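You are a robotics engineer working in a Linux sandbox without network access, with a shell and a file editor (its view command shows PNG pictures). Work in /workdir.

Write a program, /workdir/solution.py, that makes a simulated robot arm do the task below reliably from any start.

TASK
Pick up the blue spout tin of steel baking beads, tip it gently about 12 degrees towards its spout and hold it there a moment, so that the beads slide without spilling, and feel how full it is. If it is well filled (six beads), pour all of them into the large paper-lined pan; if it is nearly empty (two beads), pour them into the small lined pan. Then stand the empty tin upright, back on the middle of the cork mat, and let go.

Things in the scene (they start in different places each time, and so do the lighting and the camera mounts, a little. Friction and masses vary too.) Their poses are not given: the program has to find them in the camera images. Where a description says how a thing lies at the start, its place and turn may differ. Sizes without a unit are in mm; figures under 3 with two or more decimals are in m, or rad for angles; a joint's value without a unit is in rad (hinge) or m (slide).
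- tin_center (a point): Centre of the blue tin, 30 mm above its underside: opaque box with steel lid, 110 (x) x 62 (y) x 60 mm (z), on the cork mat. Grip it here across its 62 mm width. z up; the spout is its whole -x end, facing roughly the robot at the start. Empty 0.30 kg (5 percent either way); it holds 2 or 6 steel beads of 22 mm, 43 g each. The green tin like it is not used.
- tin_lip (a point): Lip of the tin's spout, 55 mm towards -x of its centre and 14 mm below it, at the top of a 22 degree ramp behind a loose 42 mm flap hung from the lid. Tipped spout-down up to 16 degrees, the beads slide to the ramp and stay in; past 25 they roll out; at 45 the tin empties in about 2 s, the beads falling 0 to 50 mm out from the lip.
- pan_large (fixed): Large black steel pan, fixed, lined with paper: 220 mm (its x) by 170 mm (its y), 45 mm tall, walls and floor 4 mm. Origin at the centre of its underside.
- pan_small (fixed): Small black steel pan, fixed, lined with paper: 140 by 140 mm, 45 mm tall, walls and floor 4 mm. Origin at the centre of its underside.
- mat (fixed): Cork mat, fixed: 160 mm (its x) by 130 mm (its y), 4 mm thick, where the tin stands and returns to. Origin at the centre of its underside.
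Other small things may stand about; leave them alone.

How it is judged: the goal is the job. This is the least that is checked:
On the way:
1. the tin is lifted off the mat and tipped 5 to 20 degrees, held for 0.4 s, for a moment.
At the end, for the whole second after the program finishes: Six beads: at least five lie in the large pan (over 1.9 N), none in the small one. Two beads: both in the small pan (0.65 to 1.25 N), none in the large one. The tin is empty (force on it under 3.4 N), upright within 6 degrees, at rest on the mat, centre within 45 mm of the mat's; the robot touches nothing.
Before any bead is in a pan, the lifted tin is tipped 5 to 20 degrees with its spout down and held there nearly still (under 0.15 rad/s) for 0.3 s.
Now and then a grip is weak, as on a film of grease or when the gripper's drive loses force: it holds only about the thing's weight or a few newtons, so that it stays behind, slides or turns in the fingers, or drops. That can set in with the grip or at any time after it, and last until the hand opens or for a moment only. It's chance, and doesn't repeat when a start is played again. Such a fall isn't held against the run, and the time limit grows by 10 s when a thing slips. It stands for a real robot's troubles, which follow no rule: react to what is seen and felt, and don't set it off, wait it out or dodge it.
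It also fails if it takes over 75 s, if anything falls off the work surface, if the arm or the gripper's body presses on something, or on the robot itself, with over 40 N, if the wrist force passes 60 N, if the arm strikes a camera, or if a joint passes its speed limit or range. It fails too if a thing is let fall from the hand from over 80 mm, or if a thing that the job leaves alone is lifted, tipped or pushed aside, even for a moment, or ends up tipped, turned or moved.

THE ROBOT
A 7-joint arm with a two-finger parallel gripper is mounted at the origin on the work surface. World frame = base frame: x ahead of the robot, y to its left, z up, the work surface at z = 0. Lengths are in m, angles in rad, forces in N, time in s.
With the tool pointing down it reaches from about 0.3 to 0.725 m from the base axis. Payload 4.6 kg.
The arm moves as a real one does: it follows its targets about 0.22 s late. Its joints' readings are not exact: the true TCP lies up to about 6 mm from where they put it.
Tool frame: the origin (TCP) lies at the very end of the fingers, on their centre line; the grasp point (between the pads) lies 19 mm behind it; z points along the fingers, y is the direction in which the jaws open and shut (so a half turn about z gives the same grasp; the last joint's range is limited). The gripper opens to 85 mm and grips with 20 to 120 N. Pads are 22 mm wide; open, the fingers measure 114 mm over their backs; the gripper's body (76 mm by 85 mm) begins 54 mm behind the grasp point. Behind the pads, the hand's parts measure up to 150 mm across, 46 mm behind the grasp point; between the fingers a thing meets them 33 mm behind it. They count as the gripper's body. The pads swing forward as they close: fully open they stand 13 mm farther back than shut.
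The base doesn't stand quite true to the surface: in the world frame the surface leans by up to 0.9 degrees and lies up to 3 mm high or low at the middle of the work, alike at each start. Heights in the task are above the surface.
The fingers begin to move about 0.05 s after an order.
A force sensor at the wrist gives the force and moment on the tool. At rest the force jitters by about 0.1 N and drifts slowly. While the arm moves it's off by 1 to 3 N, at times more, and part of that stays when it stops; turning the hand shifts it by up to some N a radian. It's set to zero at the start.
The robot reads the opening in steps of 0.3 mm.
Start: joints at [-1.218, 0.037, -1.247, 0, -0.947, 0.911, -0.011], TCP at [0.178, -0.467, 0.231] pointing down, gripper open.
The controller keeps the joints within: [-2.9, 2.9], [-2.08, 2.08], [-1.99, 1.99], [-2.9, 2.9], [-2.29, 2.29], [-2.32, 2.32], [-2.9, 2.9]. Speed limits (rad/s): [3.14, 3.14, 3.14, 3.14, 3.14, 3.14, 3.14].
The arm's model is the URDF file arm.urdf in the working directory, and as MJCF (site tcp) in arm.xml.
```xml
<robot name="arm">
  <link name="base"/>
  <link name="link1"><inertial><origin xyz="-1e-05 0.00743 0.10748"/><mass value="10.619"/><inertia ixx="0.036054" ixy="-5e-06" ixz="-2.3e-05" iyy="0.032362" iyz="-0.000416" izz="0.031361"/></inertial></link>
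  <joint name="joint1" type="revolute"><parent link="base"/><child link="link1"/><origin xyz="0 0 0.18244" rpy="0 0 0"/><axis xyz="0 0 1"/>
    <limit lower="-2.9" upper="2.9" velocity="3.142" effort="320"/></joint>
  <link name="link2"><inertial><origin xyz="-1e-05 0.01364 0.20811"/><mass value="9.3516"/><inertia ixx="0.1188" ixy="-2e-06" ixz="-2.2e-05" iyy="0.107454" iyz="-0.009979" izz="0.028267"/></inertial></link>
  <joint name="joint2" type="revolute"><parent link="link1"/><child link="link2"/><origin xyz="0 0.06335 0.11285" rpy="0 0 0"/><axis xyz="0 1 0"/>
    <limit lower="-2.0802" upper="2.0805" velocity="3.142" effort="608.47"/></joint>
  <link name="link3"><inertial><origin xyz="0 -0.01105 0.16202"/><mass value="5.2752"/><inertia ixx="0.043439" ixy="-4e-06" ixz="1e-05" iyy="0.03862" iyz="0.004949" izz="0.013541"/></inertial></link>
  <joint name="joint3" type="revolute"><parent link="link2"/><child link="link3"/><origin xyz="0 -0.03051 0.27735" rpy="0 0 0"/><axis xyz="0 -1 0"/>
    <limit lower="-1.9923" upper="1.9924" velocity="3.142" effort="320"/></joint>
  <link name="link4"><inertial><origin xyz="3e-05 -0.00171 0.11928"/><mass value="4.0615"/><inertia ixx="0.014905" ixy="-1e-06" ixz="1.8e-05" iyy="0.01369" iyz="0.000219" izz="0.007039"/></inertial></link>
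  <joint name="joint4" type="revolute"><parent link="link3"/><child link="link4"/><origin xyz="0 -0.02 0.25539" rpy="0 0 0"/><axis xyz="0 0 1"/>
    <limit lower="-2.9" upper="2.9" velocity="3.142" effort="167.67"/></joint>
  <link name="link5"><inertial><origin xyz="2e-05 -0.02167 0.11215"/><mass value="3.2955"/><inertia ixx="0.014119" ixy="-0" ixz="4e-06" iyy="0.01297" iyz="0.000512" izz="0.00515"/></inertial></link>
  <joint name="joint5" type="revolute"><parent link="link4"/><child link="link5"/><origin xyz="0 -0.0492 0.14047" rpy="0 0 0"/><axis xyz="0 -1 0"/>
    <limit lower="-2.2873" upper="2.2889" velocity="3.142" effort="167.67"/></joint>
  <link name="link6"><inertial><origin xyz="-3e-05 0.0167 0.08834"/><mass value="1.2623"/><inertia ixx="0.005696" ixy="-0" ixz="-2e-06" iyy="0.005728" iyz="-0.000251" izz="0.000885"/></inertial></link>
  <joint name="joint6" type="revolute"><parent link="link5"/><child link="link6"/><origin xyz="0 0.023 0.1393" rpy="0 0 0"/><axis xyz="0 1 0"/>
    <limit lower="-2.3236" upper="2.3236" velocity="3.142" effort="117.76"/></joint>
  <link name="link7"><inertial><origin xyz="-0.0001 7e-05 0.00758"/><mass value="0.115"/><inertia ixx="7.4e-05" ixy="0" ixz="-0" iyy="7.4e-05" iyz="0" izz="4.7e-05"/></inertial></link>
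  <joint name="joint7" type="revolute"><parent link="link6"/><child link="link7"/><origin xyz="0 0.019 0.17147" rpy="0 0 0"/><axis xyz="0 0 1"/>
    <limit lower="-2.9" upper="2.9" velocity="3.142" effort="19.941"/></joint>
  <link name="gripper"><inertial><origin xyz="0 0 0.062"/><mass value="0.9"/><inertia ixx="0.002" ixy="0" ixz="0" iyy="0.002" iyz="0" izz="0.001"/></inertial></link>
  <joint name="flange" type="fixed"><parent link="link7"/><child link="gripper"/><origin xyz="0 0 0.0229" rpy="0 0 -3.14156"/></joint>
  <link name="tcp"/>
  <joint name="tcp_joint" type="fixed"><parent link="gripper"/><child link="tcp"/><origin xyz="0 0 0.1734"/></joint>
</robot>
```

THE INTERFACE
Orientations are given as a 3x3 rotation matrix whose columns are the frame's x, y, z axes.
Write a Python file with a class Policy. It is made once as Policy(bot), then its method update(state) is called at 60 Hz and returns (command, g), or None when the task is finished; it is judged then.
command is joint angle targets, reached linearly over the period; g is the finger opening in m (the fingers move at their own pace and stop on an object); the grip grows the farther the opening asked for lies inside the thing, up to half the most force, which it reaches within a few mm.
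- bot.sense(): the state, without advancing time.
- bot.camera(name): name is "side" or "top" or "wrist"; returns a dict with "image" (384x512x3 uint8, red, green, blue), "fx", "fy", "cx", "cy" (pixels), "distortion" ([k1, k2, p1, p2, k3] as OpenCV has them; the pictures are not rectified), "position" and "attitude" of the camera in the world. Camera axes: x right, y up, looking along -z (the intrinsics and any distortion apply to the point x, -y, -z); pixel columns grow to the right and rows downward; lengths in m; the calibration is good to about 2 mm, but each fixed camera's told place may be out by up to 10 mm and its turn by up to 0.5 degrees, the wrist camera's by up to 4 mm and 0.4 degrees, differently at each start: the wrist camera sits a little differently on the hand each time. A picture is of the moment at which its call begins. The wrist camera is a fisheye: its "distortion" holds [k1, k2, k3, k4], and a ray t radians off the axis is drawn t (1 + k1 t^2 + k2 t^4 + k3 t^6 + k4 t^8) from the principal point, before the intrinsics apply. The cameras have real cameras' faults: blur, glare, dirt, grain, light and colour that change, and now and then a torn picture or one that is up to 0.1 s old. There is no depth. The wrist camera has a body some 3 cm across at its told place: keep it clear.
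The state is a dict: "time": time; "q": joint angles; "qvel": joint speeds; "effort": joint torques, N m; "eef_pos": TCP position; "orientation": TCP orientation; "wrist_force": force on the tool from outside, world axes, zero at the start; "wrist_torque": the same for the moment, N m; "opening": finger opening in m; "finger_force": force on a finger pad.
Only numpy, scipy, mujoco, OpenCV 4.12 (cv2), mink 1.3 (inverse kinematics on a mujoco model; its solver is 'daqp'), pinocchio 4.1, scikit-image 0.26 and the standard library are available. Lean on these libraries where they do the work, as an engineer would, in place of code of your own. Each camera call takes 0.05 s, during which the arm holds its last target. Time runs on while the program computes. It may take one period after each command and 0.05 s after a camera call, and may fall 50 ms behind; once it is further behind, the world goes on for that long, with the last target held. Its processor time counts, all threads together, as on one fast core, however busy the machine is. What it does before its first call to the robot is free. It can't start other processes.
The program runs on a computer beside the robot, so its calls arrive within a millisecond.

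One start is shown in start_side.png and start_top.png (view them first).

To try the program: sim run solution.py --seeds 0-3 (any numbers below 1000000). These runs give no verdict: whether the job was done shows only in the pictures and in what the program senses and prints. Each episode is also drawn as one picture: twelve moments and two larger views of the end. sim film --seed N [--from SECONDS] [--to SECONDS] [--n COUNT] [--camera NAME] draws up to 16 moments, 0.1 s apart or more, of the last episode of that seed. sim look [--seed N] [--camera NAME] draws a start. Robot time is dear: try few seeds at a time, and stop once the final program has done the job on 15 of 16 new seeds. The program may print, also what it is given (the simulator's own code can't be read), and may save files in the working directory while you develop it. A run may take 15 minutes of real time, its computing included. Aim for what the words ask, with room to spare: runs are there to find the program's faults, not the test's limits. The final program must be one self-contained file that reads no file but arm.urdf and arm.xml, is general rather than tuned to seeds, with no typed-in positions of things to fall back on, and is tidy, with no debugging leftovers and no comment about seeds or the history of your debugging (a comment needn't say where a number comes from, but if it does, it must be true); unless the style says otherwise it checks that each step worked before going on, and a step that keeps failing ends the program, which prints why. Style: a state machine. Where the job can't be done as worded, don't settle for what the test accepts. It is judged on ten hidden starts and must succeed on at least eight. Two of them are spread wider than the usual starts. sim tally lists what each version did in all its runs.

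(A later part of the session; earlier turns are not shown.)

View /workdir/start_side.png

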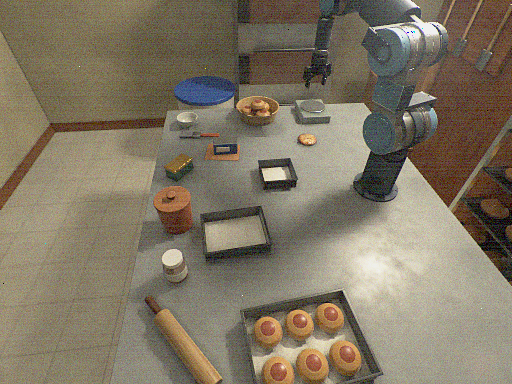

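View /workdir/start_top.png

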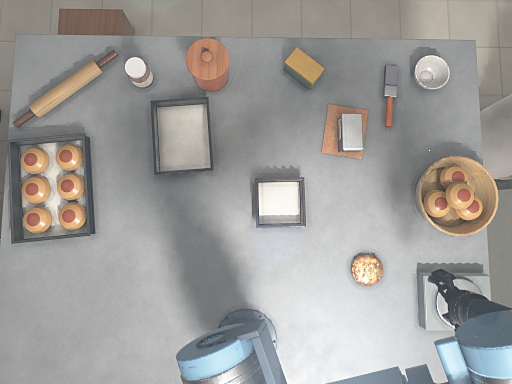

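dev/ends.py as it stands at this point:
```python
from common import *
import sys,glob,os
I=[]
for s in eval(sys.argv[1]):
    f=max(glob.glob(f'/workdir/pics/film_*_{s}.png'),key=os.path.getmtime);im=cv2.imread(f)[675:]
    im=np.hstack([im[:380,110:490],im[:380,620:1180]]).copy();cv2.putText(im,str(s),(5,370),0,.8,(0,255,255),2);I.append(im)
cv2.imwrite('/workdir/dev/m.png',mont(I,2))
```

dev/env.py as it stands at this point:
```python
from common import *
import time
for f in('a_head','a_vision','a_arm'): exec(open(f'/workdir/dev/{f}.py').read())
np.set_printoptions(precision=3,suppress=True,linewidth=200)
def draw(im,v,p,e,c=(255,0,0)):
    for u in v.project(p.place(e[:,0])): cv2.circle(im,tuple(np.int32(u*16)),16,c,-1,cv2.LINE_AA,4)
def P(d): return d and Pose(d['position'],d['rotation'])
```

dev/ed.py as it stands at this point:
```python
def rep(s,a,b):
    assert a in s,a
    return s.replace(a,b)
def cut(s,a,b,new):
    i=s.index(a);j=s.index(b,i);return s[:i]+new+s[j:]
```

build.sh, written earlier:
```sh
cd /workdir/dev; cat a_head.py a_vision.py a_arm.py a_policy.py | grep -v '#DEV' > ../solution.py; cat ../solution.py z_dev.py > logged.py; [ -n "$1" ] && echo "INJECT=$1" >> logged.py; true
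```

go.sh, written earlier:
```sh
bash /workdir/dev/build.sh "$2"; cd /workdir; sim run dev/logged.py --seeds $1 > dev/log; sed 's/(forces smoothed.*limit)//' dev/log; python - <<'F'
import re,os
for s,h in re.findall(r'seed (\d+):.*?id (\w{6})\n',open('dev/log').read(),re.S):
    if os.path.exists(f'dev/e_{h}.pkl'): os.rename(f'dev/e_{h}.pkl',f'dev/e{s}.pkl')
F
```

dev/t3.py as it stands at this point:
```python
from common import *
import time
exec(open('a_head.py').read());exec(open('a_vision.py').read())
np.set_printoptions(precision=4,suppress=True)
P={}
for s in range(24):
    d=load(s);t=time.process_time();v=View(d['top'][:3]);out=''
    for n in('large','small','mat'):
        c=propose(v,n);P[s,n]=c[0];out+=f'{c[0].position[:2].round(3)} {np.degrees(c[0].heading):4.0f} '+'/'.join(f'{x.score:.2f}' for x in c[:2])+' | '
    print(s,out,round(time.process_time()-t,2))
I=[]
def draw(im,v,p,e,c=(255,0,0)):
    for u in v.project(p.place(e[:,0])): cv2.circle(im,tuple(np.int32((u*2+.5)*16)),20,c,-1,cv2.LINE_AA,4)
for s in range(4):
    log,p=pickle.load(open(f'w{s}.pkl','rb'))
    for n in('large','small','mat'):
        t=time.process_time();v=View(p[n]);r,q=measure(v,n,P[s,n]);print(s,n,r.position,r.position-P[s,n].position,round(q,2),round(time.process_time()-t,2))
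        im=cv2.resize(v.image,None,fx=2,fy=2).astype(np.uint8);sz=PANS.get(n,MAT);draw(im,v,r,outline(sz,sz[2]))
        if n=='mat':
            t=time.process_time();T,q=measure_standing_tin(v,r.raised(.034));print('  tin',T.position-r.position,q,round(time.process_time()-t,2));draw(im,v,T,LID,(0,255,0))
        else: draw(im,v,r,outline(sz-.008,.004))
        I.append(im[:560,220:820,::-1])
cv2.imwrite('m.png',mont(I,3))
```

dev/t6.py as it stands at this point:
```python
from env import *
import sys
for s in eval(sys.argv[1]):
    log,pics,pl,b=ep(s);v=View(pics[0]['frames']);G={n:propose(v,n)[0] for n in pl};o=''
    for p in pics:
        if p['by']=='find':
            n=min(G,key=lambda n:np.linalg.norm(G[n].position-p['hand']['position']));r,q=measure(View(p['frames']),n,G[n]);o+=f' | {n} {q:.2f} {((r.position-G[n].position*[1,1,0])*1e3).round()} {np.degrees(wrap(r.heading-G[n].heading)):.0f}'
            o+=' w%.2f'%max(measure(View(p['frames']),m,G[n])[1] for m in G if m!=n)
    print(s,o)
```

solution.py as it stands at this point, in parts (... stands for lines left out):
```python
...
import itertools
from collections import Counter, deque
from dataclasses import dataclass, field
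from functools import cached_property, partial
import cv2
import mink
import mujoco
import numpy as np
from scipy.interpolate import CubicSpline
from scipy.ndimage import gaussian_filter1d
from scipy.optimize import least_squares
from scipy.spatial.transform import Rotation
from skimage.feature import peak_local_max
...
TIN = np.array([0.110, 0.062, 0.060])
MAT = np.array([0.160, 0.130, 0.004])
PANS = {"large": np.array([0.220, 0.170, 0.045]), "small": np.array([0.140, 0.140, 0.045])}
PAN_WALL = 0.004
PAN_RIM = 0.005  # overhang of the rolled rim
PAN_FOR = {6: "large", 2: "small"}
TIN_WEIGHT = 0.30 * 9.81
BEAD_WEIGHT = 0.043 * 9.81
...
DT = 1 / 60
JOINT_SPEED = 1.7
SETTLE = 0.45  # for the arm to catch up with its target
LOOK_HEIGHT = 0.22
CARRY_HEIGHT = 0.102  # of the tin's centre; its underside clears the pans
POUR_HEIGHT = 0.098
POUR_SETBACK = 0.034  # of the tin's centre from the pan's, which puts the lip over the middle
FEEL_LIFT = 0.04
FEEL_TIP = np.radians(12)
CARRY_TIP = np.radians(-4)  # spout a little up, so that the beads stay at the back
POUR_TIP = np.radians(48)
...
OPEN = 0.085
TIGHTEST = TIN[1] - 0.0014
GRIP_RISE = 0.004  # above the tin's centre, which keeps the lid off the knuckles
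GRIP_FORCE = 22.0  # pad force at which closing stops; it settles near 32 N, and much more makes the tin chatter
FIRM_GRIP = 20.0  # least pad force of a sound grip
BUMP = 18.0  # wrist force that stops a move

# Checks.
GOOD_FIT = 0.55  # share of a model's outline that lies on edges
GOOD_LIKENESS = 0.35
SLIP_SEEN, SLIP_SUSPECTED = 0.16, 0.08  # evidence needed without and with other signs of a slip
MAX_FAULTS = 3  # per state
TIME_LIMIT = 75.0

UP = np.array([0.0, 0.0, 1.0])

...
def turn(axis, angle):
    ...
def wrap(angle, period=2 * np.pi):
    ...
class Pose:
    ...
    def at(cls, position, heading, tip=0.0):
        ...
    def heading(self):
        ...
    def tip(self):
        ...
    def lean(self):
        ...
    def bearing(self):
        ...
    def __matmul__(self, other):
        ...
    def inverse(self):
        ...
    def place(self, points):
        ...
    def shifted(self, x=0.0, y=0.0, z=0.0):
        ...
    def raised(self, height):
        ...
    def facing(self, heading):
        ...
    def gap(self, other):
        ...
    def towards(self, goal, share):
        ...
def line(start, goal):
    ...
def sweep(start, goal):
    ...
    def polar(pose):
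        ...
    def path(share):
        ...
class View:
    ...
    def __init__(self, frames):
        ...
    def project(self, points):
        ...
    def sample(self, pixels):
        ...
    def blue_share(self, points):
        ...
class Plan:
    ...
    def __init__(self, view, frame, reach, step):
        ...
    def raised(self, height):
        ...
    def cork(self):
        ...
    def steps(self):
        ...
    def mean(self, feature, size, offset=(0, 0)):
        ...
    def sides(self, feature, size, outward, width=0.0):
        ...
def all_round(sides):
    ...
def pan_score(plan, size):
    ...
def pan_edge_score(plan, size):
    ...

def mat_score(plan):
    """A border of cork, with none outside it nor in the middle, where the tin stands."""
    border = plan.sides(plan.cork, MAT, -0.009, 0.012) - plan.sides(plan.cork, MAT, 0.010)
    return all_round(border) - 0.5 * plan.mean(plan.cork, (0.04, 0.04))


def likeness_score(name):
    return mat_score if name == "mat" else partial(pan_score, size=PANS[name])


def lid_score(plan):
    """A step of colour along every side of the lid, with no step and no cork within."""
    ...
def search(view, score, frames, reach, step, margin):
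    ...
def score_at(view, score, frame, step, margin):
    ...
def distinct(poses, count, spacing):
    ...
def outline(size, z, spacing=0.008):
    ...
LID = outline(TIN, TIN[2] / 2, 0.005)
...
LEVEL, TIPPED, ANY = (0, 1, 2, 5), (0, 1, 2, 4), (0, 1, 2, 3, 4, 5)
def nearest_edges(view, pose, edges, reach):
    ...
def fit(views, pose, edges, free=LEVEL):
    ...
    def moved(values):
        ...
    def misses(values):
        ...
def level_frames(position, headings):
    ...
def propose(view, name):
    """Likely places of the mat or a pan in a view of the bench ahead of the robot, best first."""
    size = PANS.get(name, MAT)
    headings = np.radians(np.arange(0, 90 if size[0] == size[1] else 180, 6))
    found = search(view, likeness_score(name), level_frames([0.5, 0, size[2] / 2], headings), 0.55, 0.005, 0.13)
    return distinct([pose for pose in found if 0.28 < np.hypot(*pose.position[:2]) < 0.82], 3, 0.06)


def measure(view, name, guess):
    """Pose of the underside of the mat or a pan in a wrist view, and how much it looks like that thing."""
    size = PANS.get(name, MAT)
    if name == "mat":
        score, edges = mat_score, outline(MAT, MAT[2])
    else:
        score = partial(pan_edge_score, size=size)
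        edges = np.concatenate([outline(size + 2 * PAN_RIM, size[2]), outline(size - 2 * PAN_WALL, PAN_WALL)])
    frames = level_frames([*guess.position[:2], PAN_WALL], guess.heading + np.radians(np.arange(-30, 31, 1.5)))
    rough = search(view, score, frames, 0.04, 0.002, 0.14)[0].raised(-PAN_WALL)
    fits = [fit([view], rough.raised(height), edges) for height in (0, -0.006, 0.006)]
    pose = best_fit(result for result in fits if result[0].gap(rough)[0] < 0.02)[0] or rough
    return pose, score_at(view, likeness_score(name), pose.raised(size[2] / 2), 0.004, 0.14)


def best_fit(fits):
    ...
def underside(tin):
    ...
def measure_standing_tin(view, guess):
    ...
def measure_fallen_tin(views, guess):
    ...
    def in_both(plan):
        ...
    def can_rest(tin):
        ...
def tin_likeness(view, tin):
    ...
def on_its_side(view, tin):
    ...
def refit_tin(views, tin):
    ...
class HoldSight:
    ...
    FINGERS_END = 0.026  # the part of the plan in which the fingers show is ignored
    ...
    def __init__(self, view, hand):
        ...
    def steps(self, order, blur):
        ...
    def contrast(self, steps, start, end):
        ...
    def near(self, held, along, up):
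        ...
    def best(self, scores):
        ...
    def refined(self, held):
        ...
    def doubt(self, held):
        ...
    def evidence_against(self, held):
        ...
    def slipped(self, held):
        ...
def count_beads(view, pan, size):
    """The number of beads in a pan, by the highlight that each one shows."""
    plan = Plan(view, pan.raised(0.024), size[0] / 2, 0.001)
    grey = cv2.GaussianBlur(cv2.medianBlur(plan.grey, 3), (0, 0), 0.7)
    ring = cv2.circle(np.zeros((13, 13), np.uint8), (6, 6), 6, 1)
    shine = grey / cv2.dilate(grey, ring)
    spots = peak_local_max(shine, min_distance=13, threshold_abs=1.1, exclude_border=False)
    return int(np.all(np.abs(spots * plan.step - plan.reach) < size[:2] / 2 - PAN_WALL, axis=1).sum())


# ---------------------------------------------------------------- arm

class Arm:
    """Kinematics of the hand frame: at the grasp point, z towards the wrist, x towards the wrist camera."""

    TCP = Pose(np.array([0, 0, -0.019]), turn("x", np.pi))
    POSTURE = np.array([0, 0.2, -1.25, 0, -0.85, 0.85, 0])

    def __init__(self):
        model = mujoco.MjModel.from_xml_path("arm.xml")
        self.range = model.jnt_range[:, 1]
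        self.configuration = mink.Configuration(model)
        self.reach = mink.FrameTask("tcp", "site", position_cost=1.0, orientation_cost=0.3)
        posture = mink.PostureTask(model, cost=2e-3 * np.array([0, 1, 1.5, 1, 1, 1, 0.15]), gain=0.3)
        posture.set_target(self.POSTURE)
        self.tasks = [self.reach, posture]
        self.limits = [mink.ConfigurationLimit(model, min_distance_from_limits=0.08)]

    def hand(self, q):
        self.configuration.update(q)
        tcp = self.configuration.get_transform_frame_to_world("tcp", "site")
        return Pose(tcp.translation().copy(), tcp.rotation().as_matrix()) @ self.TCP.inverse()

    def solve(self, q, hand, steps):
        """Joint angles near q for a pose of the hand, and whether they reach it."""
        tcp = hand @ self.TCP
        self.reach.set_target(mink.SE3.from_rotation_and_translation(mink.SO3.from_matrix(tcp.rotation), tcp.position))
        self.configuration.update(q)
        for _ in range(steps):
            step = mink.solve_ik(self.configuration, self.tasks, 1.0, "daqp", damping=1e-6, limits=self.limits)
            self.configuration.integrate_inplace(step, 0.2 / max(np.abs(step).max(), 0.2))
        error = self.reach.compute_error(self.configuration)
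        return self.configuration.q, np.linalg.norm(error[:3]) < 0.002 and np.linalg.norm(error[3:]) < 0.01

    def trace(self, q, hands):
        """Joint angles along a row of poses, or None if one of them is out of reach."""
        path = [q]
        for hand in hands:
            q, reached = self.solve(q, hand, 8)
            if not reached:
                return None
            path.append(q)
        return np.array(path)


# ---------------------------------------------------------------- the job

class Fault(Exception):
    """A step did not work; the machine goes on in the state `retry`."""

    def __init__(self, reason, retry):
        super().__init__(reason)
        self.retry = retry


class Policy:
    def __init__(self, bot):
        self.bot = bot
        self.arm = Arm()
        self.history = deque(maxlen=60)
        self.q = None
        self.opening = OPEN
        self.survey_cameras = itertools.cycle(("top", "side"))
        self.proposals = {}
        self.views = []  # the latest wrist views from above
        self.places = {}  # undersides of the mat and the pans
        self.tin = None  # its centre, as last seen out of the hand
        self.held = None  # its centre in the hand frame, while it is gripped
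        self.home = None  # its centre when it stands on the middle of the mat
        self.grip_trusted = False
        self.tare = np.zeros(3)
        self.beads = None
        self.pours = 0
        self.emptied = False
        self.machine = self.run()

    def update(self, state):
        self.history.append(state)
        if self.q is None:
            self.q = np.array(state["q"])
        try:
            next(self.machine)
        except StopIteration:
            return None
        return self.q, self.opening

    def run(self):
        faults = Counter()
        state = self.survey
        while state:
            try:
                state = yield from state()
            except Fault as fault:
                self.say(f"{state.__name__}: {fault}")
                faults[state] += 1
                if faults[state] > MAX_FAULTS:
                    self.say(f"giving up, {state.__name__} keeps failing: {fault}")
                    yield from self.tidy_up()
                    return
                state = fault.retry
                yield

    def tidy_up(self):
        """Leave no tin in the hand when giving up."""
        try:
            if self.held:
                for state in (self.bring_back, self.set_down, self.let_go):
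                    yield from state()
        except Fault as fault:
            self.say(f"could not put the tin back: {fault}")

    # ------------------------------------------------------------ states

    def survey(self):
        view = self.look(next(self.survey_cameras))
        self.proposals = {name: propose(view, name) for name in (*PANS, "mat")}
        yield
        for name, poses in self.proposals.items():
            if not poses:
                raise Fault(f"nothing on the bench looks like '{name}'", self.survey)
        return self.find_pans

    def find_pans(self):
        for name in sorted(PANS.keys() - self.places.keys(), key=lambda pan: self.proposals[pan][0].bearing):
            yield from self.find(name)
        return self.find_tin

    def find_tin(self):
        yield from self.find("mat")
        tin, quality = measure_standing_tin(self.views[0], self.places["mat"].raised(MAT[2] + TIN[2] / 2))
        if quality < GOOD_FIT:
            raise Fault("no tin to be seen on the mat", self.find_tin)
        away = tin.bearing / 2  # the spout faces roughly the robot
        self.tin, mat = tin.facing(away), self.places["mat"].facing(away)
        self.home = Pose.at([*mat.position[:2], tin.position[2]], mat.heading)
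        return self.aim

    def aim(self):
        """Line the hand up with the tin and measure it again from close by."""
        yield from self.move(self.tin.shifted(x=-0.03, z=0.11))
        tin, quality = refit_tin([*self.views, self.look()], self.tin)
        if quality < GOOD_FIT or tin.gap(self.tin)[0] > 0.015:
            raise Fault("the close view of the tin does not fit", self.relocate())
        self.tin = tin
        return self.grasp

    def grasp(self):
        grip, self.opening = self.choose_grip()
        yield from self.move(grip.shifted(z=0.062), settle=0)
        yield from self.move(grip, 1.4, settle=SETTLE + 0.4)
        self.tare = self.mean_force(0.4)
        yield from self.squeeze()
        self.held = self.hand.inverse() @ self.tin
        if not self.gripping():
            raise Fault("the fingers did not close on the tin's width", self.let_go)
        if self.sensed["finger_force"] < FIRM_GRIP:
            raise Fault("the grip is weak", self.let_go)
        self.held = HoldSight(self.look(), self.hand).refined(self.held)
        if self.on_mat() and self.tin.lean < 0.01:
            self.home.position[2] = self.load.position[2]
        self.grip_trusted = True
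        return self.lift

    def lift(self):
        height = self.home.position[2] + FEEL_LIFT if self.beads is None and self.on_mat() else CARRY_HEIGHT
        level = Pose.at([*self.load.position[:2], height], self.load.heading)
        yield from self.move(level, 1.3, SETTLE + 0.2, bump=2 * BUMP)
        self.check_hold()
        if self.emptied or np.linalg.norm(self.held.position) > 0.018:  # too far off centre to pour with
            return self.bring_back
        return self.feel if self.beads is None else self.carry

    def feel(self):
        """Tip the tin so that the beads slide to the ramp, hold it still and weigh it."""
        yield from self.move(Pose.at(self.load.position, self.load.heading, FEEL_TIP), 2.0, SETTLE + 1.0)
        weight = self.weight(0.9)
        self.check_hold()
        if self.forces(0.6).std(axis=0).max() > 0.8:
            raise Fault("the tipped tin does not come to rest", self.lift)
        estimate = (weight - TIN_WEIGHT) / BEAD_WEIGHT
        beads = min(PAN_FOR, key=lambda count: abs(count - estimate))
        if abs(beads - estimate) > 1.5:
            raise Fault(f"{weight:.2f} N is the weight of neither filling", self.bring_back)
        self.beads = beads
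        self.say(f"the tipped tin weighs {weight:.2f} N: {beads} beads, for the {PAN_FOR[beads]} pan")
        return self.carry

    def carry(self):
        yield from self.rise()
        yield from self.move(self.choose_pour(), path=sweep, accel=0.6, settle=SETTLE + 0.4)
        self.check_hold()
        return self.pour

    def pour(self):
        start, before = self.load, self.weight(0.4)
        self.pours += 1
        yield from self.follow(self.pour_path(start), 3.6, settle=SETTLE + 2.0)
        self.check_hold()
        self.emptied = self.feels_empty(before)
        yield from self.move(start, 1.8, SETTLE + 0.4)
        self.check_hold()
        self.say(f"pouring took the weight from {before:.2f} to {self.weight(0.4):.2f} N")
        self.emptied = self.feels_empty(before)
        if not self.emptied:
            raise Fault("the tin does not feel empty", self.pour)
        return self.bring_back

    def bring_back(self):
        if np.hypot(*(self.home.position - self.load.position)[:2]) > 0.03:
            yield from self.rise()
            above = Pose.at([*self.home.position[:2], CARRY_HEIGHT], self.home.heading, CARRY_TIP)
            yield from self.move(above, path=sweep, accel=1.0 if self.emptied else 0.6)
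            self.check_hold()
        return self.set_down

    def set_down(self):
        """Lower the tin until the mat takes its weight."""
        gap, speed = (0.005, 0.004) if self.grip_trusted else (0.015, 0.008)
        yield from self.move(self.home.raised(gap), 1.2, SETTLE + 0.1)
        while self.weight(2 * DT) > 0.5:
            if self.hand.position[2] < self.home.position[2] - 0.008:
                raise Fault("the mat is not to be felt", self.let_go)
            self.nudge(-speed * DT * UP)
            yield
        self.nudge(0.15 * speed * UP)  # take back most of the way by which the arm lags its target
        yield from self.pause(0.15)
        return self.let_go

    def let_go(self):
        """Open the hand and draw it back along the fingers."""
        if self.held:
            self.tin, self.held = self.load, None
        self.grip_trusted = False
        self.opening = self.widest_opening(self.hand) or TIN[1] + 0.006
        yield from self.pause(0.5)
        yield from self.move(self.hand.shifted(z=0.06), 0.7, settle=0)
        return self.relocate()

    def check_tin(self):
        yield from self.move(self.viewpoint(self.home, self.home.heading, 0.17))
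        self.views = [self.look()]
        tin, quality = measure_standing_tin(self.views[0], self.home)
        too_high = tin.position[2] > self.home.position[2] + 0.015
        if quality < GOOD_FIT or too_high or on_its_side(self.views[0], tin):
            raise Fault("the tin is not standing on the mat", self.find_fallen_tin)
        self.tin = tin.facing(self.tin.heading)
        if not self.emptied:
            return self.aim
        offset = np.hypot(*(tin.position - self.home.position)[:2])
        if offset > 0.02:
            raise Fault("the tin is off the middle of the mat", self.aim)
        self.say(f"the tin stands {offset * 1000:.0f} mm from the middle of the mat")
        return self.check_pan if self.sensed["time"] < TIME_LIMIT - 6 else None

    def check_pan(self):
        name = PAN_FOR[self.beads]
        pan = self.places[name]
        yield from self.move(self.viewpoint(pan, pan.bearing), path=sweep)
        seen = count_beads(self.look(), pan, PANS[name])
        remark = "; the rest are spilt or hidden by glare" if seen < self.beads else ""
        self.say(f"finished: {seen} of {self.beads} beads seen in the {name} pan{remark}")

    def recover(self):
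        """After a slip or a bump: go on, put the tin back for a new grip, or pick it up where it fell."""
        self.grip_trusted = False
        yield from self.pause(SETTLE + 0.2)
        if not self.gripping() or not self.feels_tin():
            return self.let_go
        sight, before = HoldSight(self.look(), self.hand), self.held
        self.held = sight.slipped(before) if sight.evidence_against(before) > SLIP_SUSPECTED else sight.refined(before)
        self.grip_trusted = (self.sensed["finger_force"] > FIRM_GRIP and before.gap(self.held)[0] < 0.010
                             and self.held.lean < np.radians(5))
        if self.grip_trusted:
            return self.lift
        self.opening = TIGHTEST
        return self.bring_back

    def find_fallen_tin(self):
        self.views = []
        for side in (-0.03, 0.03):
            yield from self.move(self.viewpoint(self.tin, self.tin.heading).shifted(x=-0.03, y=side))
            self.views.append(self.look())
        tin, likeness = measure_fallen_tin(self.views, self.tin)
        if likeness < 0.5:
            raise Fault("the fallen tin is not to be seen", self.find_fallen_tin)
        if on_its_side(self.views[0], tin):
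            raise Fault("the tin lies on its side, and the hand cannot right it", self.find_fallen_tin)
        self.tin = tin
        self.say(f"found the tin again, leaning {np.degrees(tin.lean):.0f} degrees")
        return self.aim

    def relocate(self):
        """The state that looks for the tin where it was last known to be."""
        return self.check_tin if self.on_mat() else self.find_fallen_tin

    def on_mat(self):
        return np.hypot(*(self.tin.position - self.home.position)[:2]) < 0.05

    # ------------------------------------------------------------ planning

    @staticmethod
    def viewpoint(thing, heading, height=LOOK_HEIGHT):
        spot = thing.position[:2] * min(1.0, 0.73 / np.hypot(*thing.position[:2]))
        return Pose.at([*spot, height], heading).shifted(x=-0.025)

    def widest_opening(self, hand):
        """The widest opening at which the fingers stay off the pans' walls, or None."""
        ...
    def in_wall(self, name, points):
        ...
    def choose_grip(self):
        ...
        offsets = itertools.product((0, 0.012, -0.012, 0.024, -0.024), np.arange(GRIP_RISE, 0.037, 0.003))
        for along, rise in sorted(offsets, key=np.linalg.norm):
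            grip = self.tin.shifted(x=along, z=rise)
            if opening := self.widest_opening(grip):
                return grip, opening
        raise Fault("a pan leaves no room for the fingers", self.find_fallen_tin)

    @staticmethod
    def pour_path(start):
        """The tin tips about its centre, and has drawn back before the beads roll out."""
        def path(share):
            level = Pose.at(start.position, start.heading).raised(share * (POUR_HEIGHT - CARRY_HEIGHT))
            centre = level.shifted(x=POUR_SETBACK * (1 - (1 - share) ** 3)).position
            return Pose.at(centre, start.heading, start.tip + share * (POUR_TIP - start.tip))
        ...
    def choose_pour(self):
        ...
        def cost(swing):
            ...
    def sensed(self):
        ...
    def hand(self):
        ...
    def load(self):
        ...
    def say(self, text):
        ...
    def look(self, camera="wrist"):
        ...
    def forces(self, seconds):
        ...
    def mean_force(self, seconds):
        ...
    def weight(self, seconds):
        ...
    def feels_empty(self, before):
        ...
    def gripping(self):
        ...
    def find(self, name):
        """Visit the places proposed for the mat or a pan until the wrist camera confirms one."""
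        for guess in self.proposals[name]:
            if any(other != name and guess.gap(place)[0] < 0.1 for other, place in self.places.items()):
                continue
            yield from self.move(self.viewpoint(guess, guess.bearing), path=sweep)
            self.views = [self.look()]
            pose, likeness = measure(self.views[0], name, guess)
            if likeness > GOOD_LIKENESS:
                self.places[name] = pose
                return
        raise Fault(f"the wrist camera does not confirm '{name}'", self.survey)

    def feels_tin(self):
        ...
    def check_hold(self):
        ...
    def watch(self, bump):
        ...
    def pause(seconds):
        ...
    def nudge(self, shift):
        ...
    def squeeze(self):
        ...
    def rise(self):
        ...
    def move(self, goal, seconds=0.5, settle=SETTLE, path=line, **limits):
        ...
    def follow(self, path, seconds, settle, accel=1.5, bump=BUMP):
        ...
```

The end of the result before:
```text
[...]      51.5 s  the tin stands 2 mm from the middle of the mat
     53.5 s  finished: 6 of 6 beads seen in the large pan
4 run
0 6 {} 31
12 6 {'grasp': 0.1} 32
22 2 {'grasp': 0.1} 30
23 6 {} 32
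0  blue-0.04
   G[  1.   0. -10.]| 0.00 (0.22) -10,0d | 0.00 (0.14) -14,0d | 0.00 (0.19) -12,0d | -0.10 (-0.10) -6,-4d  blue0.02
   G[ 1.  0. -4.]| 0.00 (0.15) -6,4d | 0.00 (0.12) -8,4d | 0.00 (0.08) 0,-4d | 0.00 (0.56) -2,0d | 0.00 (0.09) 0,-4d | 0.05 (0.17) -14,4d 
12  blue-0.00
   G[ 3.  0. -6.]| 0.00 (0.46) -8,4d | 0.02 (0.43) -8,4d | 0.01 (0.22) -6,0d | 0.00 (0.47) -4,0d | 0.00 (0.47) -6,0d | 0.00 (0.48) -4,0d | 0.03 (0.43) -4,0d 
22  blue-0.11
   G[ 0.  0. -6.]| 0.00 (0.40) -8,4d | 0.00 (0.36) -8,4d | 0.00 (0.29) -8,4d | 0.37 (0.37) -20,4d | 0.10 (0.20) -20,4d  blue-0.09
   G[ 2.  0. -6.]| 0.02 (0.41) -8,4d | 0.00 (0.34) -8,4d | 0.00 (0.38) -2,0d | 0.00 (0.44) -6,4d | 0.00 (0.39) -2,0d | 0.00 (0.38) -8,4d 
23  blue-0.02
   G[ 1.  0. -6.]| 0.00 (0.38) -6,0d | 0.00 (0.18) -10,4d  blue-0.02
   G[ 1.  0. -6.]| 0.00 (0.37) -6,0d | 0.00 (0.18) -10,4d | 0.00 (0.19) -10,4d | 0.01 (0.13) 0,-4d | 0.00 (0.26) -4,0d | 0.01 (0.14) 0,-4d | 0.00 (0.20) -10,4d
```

```bash
cd /workdir; bash dev/build.sh; md5sum solution.py; sim run solution.py --seeds 2000-2007 | sed 's/(forces smoothed.*limit)//' | grep -v -e drawn -e printed; python dev/ends.py "range(2000,2008)"
```

View /workdir/dev/m.png

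```text
ac6cd5cd7f2c0ee4afb8dccb4afb9aaf  solution.py
seed 2000: ran (24.1 s, 2.2 s of it while the program computed)
  peaks : {'wrist_N': 1.81, 'joint_speed': 0.5}
      8.7 s  find_tin: the wrist camera does not confirm 'mat'
     12.6 s  find_tin: the wrist camera does not confirm 'mat'
     19.1 s  find_tin: the wrist camera does not confirm 'mat'
     22.6 s  find_tin: the wrist camera does not confirm 'mat'
     22.6 s  giving up, find_tin keeps failing: the wrist camera does not confirm 'mat'
seed 2001: ran (41.88 s, 0.94 s of it while the program computed)
  peaks : {'wrist_N': 9.8, 'joint_speed': 0.49}
     17.7 s  the tipped tin weighs 4.11 N: 2 beads, for the small pan
     30.7 s  pouring took the weight from 3.99 to 3.26 N
     38.6 s  the tin stands 4 mm from the middle of the mat
     40.4 s  finished: 2 of 2 beads seen in the small pan
seed 2002: ran (40.83 s, 0.89 s of it while the program computed)
  peaks : {'wrist_N': 10.15, 'joint_speed': 0.5}
     17.1 s  the tipped tin weighs 3.84 N: 2 beads, for the small pan
     29.9 s  pouring took the weight from 3.82 to 3.00 N
     37.7 s  the tin stands 4 mm from the middle of the mat
     39.4 s  finished: 2 of 2 beads seen in the small pan
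seed 2003: ran (43.68 s, 0.97 s of it while the program computed)
  peaks : {'wrist_N': 7.42, 'joint_speed': 0.53}
     17.8 s  the tipped tin weighs 5.54 N: 6 beads, for the large pan
     31.4 s  pouring took the weight from 5.44 to 2.90 N
     40.0 s  the tin stands 2 mm from the middle of the mat
     42.2 s  finished: 6 of 6 beads seen in the large pan
seed 2004: ran (42.42 s, 0.92 s of it while the program computed)
  peaks : {'wrist_N': 9.15, 'joint_speed': 0.42}
     17.6 s  the tipped tin weighs 5.67 N: 6 beads, for the large pan
     30.9 s  pouring took the weight from 5.55 to 3.22 N
     39.0 s  the tin stands 4 mm from the middle of the mat
     41.0 s  finished: 6 of 6 beads seen in the large pan
seed 2005: ran (43.31 s, 1.02 s of it while the program computed)
  peaks : {'wrist_N': 8.45, 'joint_speed': 0.46}
     17.7 s  the tipped tin weighs 5.43 N: 6 beads, for the large pan
     31.3 s  pouring took the weight from 5.35 to 2.84 N
     39.7 s  the tin stands 4 mm from the middle of the mat
     41.9 s  finished: 6 of 6 beads seen in the large pan
seed 2006: ran (43.53 s, 0.98 s of it while the program computed)
  peaks : {'wrist_N': 6.68, 'joint_speed': 0.49}
     17.6 s  the tipped tin weighs 3.92 N: 2 beads, for the small pan
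     31.4 s  pouring took the weight from 3.91 to 3.09 N
     39.8 s  the tin stands 2 mm from the middle of the mat
     42.1 s  finished: 2 of 2 beads seen in the small pan
seed 2007: ran (51.48 s, 1.01 s of it while the program computed)
  peaks : {'wrist_N': 7.29, 'joint_speed': 0.52}
     17.9 s  the tipped tin weighs 4.03 N: 2 beads, for the small pan
     30.9 s  pouring took the weight from 3.86 to 3.28 N
     30.9 s  pour: the tin does not feel empty
     39.9 s  pouring took the weight from 3.28 to 3.35 N
     48.3 s  the tin stands 2 mm from the middle of the mat
     50.0 s  finished: 3 of 2 beads seen in the small pan
8 run
```

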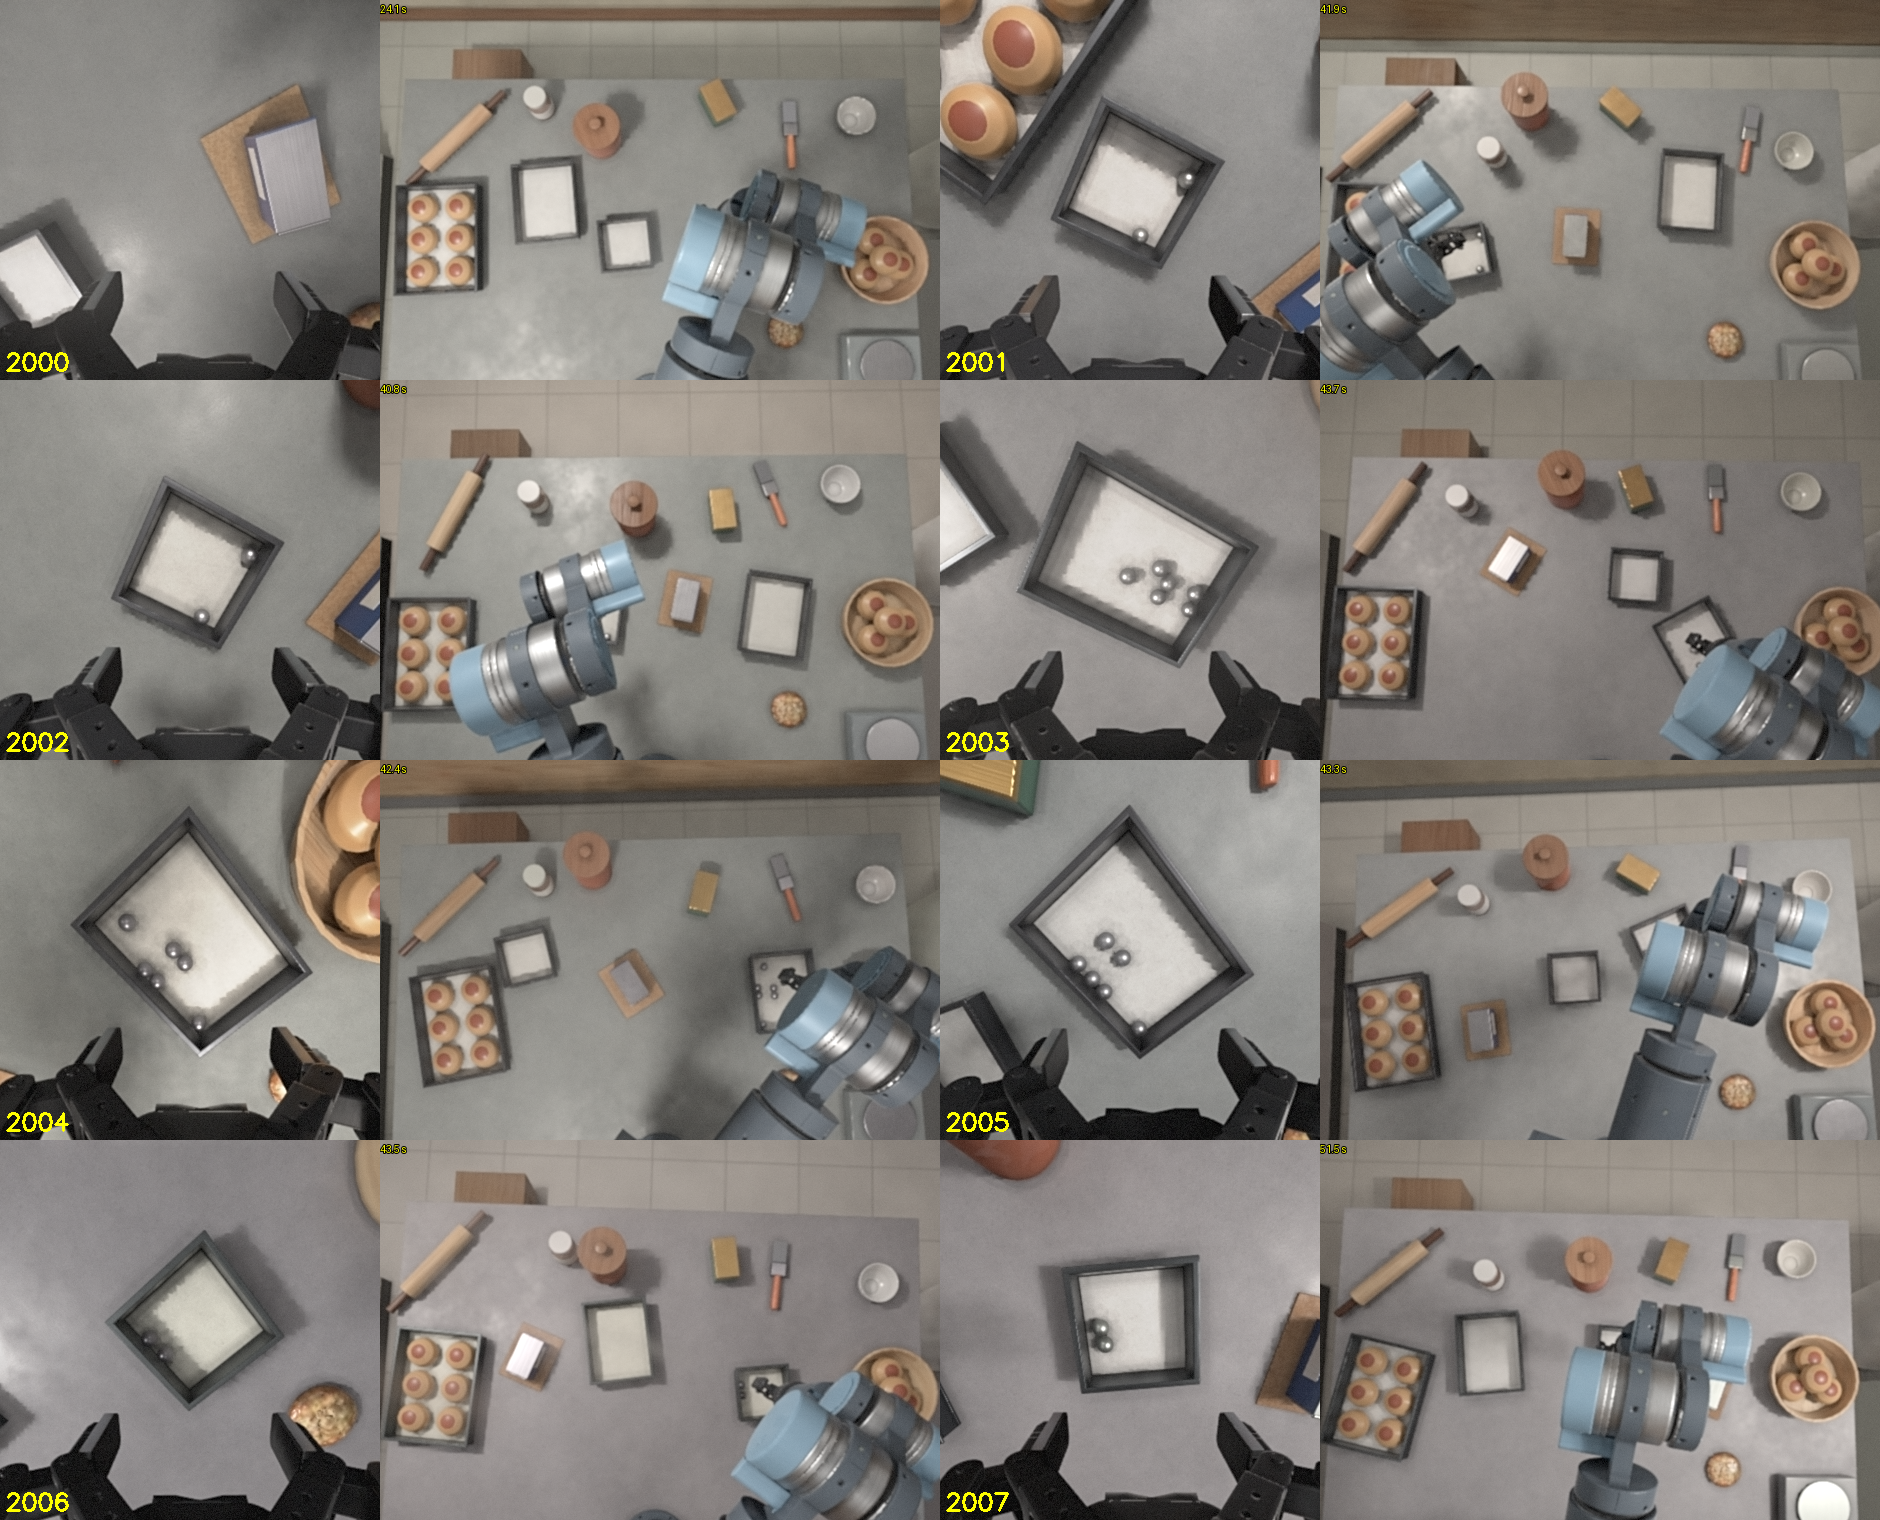

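```bash
cd /workdir/dev; bash go.sh 2000 | grep -v drawn; python - <<'E'
from env import *
log,pics,pl,b=ep(2000);v=View(pics[0]['frames']);G=propose(v,'mat');print([(g.position,g.score) for g in G])
I=[v.image.astype(np.uint8)[...,::-1]]
for p in pics[3:4]:
    w=View(p['frames']);r,q=measure(w,'mat',G[0]);print(r.position,q,w.table_warmth,measure_standing_tin(w,r.raised(.034)));im=w.image.astype(np.uint8);draw(im,w,r,outline(MAT,.004));I.append(im[...,::-1])
    I.append(cv2.cvtColor(cv2.resize(np.uint8(Plan(w,r,.14,.002).cork*255),(512,384)),cv2.COLOR_GRAY2BGR))
cv2.imwrite('m.png',mont(I,3))
E
```

View /workdir/dev/m.png

```text
seed 2000: ran (24.1 s, 2.2 s of it while the program computed)
  peaks : {'wrist_N': 1.8, 'joint_speed': 0.5}
  printed:
    id e8305b
      8.6 s  find_tin: the wrist camera does not confirm 'mat'
     12.4 s  find_tin: the wrist camera does not confirm 'mat'
     19.0 s  find_tin: the wrist camera does not confirm 'mat'
     22.6 s  find_tin: the wrist camera does not confirm 'mat'
     22.6 s  giving up, find_tin keeps failing: the wrist camera does not confirm 'mat'
1 run
[(array([ 0.499, -0.277,  0.002]), 0.9003183245658875), (array([0.796, 0.172, 0.002]), 0.2196618914604187)]
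[ 0.496 -0.274  0.   ] 0.17797492 0.10619469 (Pose(position=array([ 0.491, -0.278,  0.039]), rotation=array([[ 1.   ,  0.025,  0.   ],
       [-0.025,  1.   ,  0.   ],
       [ 0.   ,  0.   ,  1.   ]])), np.float64(1.0))
```

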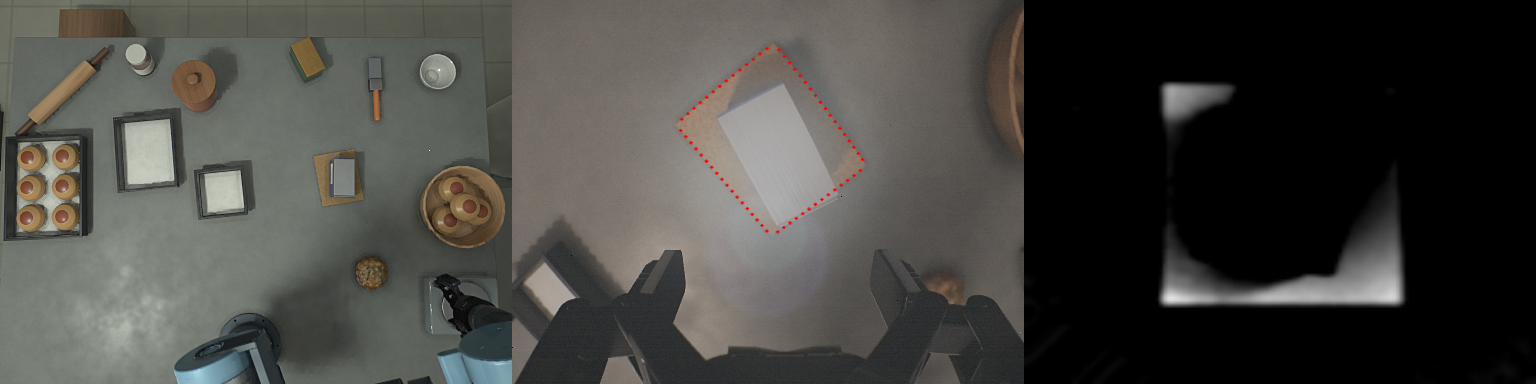

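```bash
cd /workdir/dev; python - <<'E'
from ed import *
s=open('a_vision.py').read()
s=rep(s,'''ahead of the robot, best first."""''','''ahead of the robot, each with its likeness."""''')
s=rep(s,'''    return distinct([pose for pose in found if 0.28 < np.hypot(*pose.position[:2]) < 0.82], 3, 0.06)
''','''    poses = distinct([pose for pose in found if 0.28 < np.hypot(*pose.position[:2]) < 0.82], 2, 0.06)
    return [(pose, score_at(view, likeness_score(name), pose, 0.005, 0.14)) for pose in poses]
''')
s=rep(s,"score, edges = mat_score, outline","score, edges = mat_edge_score, outline")
s=rep(s,"def likeness_score",'''def mat_edge_score(plan):
    """The same plus the mat's outline, which still shows when glare takes the colour away."""
    return mat_score(plan) + plan.sides(plan.steps, MAT, 0.0).mean(0)


def likeness_score''')
open('a_vision.py','w').write(s)
p=open('a_policy.py').read()
p=cut(p,"        self.proposals = {name: propose","        return self.find_pans",'''        for name, proposals in self.proposals.items():
            proposals += propose(view, name)
            proposals.sort(key=lambda proposal: -proposal[1])
            if not proposals:
                raise Fault(f"nothing on the bench looks like '{name}'", self.survey)
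        yield
''')
p=rep(p,"        self.proposals = {}\n",'''        self.proposals = {name: [] for name in (*PANS, "mat")}  # poses and their likeness, best first
        self.side_steps = deque([0.0, 0.035, -0.035])  # a look that fails is repeated from elsewhere, out of the glare
''')
p=rep(p,"self.proposals[pan][0].bearing","self.proposals[pan][0][0].bearing")
p=rep(p,"for guess in self.proposals[name]:","for guess, from_afar in self.proposals[name][:2]:")
p=rep(p,"if likeness > GOOD_LIKENESS:","if max(likeness, (likeness + from_afar) / 2) > GOOD_LIKENESS:")
p=rep(p,"self.move(self.viewpoint(guess, guess.bearing), path","self.move(self.viewpoint(guess, guess.bearing), path")
p=rep(p,'''    @staticmethod
    def viewpoint(thing,''','''    def viewpoint(self, thing,''')
p=rep(p,"heading).shifted(x=-0.025)","heading).shifted(x=-0.025, y=self.side_steps[0])")
p=rep(p,"self.tin.shifted(x=-0.03, z=0.11)","self.tin.shifted(x=-0.03, y=self.side_steps[0], z=0.11)")
for m in ('"no tin to be seen','"the close view of','"the tin is not standing','"the fallen tin is not','"the tin lies on its side','f"the wrist camera does not'):
    p=rep(p,"raise Fault("+m,"raise Unseen("+m)
p=rep(p,'''class Policy:''','''class Unseen(Fault):
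    """The wrist camera did not show what was looked for."""


class Policy:''')
p=rep(p,'''                state = fault.retry
''','''                if isinstance(fault, Unseen):
                    self.side_steps.rotate()
                state = fault.retry
''')
p=rep(p,"seen = count_beads(self.look(), pan, PANS[name])","seen = count_beads(self.look(), pan, PANS[name])")
p=rep(p,'''{seen} of {self.beads} beads seen in the {name} pan{remark}''','''{self.beads} beads poured, {seen} counted in the {name} pan{remark}''')
open('a_policy.py','w').write(p)
s=open('a_head.py').read();s=rep(s,"GOOD_LIKENESS = 0.35","GOOD_LIKENESS = 0.38");open('a_head.py','w').write(s)
E
sed -i "s/G={n:propose(v,n)\[0\] for n in pl}/A={n:propose(v,n)[0] for n in('large','small','mat')};G={n:a[0] for n,a in A.items()}/;s/o+=' w%.2f'.*/o+=' far%.2f'%A[n][1]/;s/for p in pics:/for p in pics[:4]:/" t6.py; python t6.py "[2000,0,1,2,3,9,11,18,19,22,23,1001,1002,1004,1006,1007]"; bash go.sh 2000; awk 'length>120{print FNR": "length}' ../solution.py
```

```text
2000  | small 0.92 [-8.  4. -1.] 0 far1.00 | large 0.71 [-11.  -4.   4.] 6 far1.00 | mat 0.18 [-3.  3.  0.] 4 far0.90
0  | large 0.88 [-9.  2.  2.] -2 far0.85 | small 0.70 [-17.   1.   4.] 1 far1.00 | mat 0.60 [-5.  4.  3.] -1 far0.93
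1  | small 0.73 [-2. -4. -2.] -4 far0.64 | large 0.76 [ 5. -5.  3.] 1 far0.76 | mat 0.83 [ 2. -9. -0.] -1 far0.78
2  | large 0.84 [-13.  -2.  -3.] -0 far0.91 | small 0.69 [-15.   3.   1.] 4 far0.93 | mat 0.74 [-12.  -1.   1.] 2 far0.92
3  | large 1.00 [2. 8. 1.] -2 far0.99 | small 0.93 [ 5. 11.  4.] 9 far0.96 | mat 0.62 [-1. 11.  7.] -1 far0.96
9  | large 0.88 [-12.  -4.   1.] 1 far1.00 | small 0.81 [-8.  1. -1.] -2 far0.92 | mat 0.72 [-10.  -4.   2.] 0 far0.64
11  | large 0.98 [ 2.  4. -3.] 2 far0.83 | small 0.93 [-3. -4. -4.] 1 far0.79 | mat 0.57 [10. -4.  7.] 2 far0.57
18  | large 0.68 [ -9. -10.   0.] 2 far0.98 | small 0.79 [-8.  0.  0.] 1 far1.00 | mat 0.64 [-10.  -7.   6.] 4 far0.56
19  | small 0.89 [ -7. -12.  -3.] -3 far0.97 | large 0.87 [-9. -6.  4.] 1 far0.93 | small 0.84 [ -6. -12.  -1.] -4 far0.97
22  | small 0.84 [10. 13. -4.] -3 far0.89 | large 0.92 [ 4. 11. -0.] 1 far0.75 | mat 0.64 [-1. -1.  3.] 4 far0.93
23  | large 1.00 [7. 2. 2.] 2 far0.91 | small 1.00 [1. 5. 4.] 3 far0.93 | mat 0.60 [-6. 11.  9.] 1 far0.90
1001  | small 0.96 [-1. 17. -6.] 4 far0.81 | large 0.92 [-6.  6.  4.] 3 far0.97 | mat 0.62 [1. 7. 1.] 4 far0.84
1002  | small 0.86 [-7. 21.  0.] -4 far0.95 | large 0.98 [-1. 17.  4.] 0 far0.76 | mat 0.66 [-11.   9.  10.] 2 far0.77
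1004  | small 0.91 [-4.  5. -1.] 4 far1.00 | large 1.00 [3. 8. 5.] 1 far0.86 | mat 0.62 [ 1. 10.  6.] 1 far0.82
1006  | large 0.88 [ 3.  5. -4.] -1 far1.00 | small 0.97 [-6.  4. -0.] 5 far1.00 | mat 0.64 [ 1.  5. -3.] -3 far0.93
1007  | large 0.79 [16. 14. -1.] -3 far0.64 | small 0.85 [14. 18.  4.] -1 far0.92 | mat 0.81 [ 7. 11. -2.] -0 far0.63
seed 2000: ran (42.32 s, 1.05 s of it while the program computed)
  peaks : {'wrist_N': 5.92, 'joint_speed': 0.5}
  printed:
    id e8305b
     17.9 s  the tipped tin weighs 3.97 N: 2 beads, for the small pan
     31.1 s  pouring took the weight from 4.01 to 2.94 N
     39.0 s  the tin stands 2 mm from the middle of the mat
     40.9 s  finished: 2 beads poured, 2 counted in the small pan
seed 2000 drawn, picture: /workdir/pics/film_88_2000.png
1 run
```

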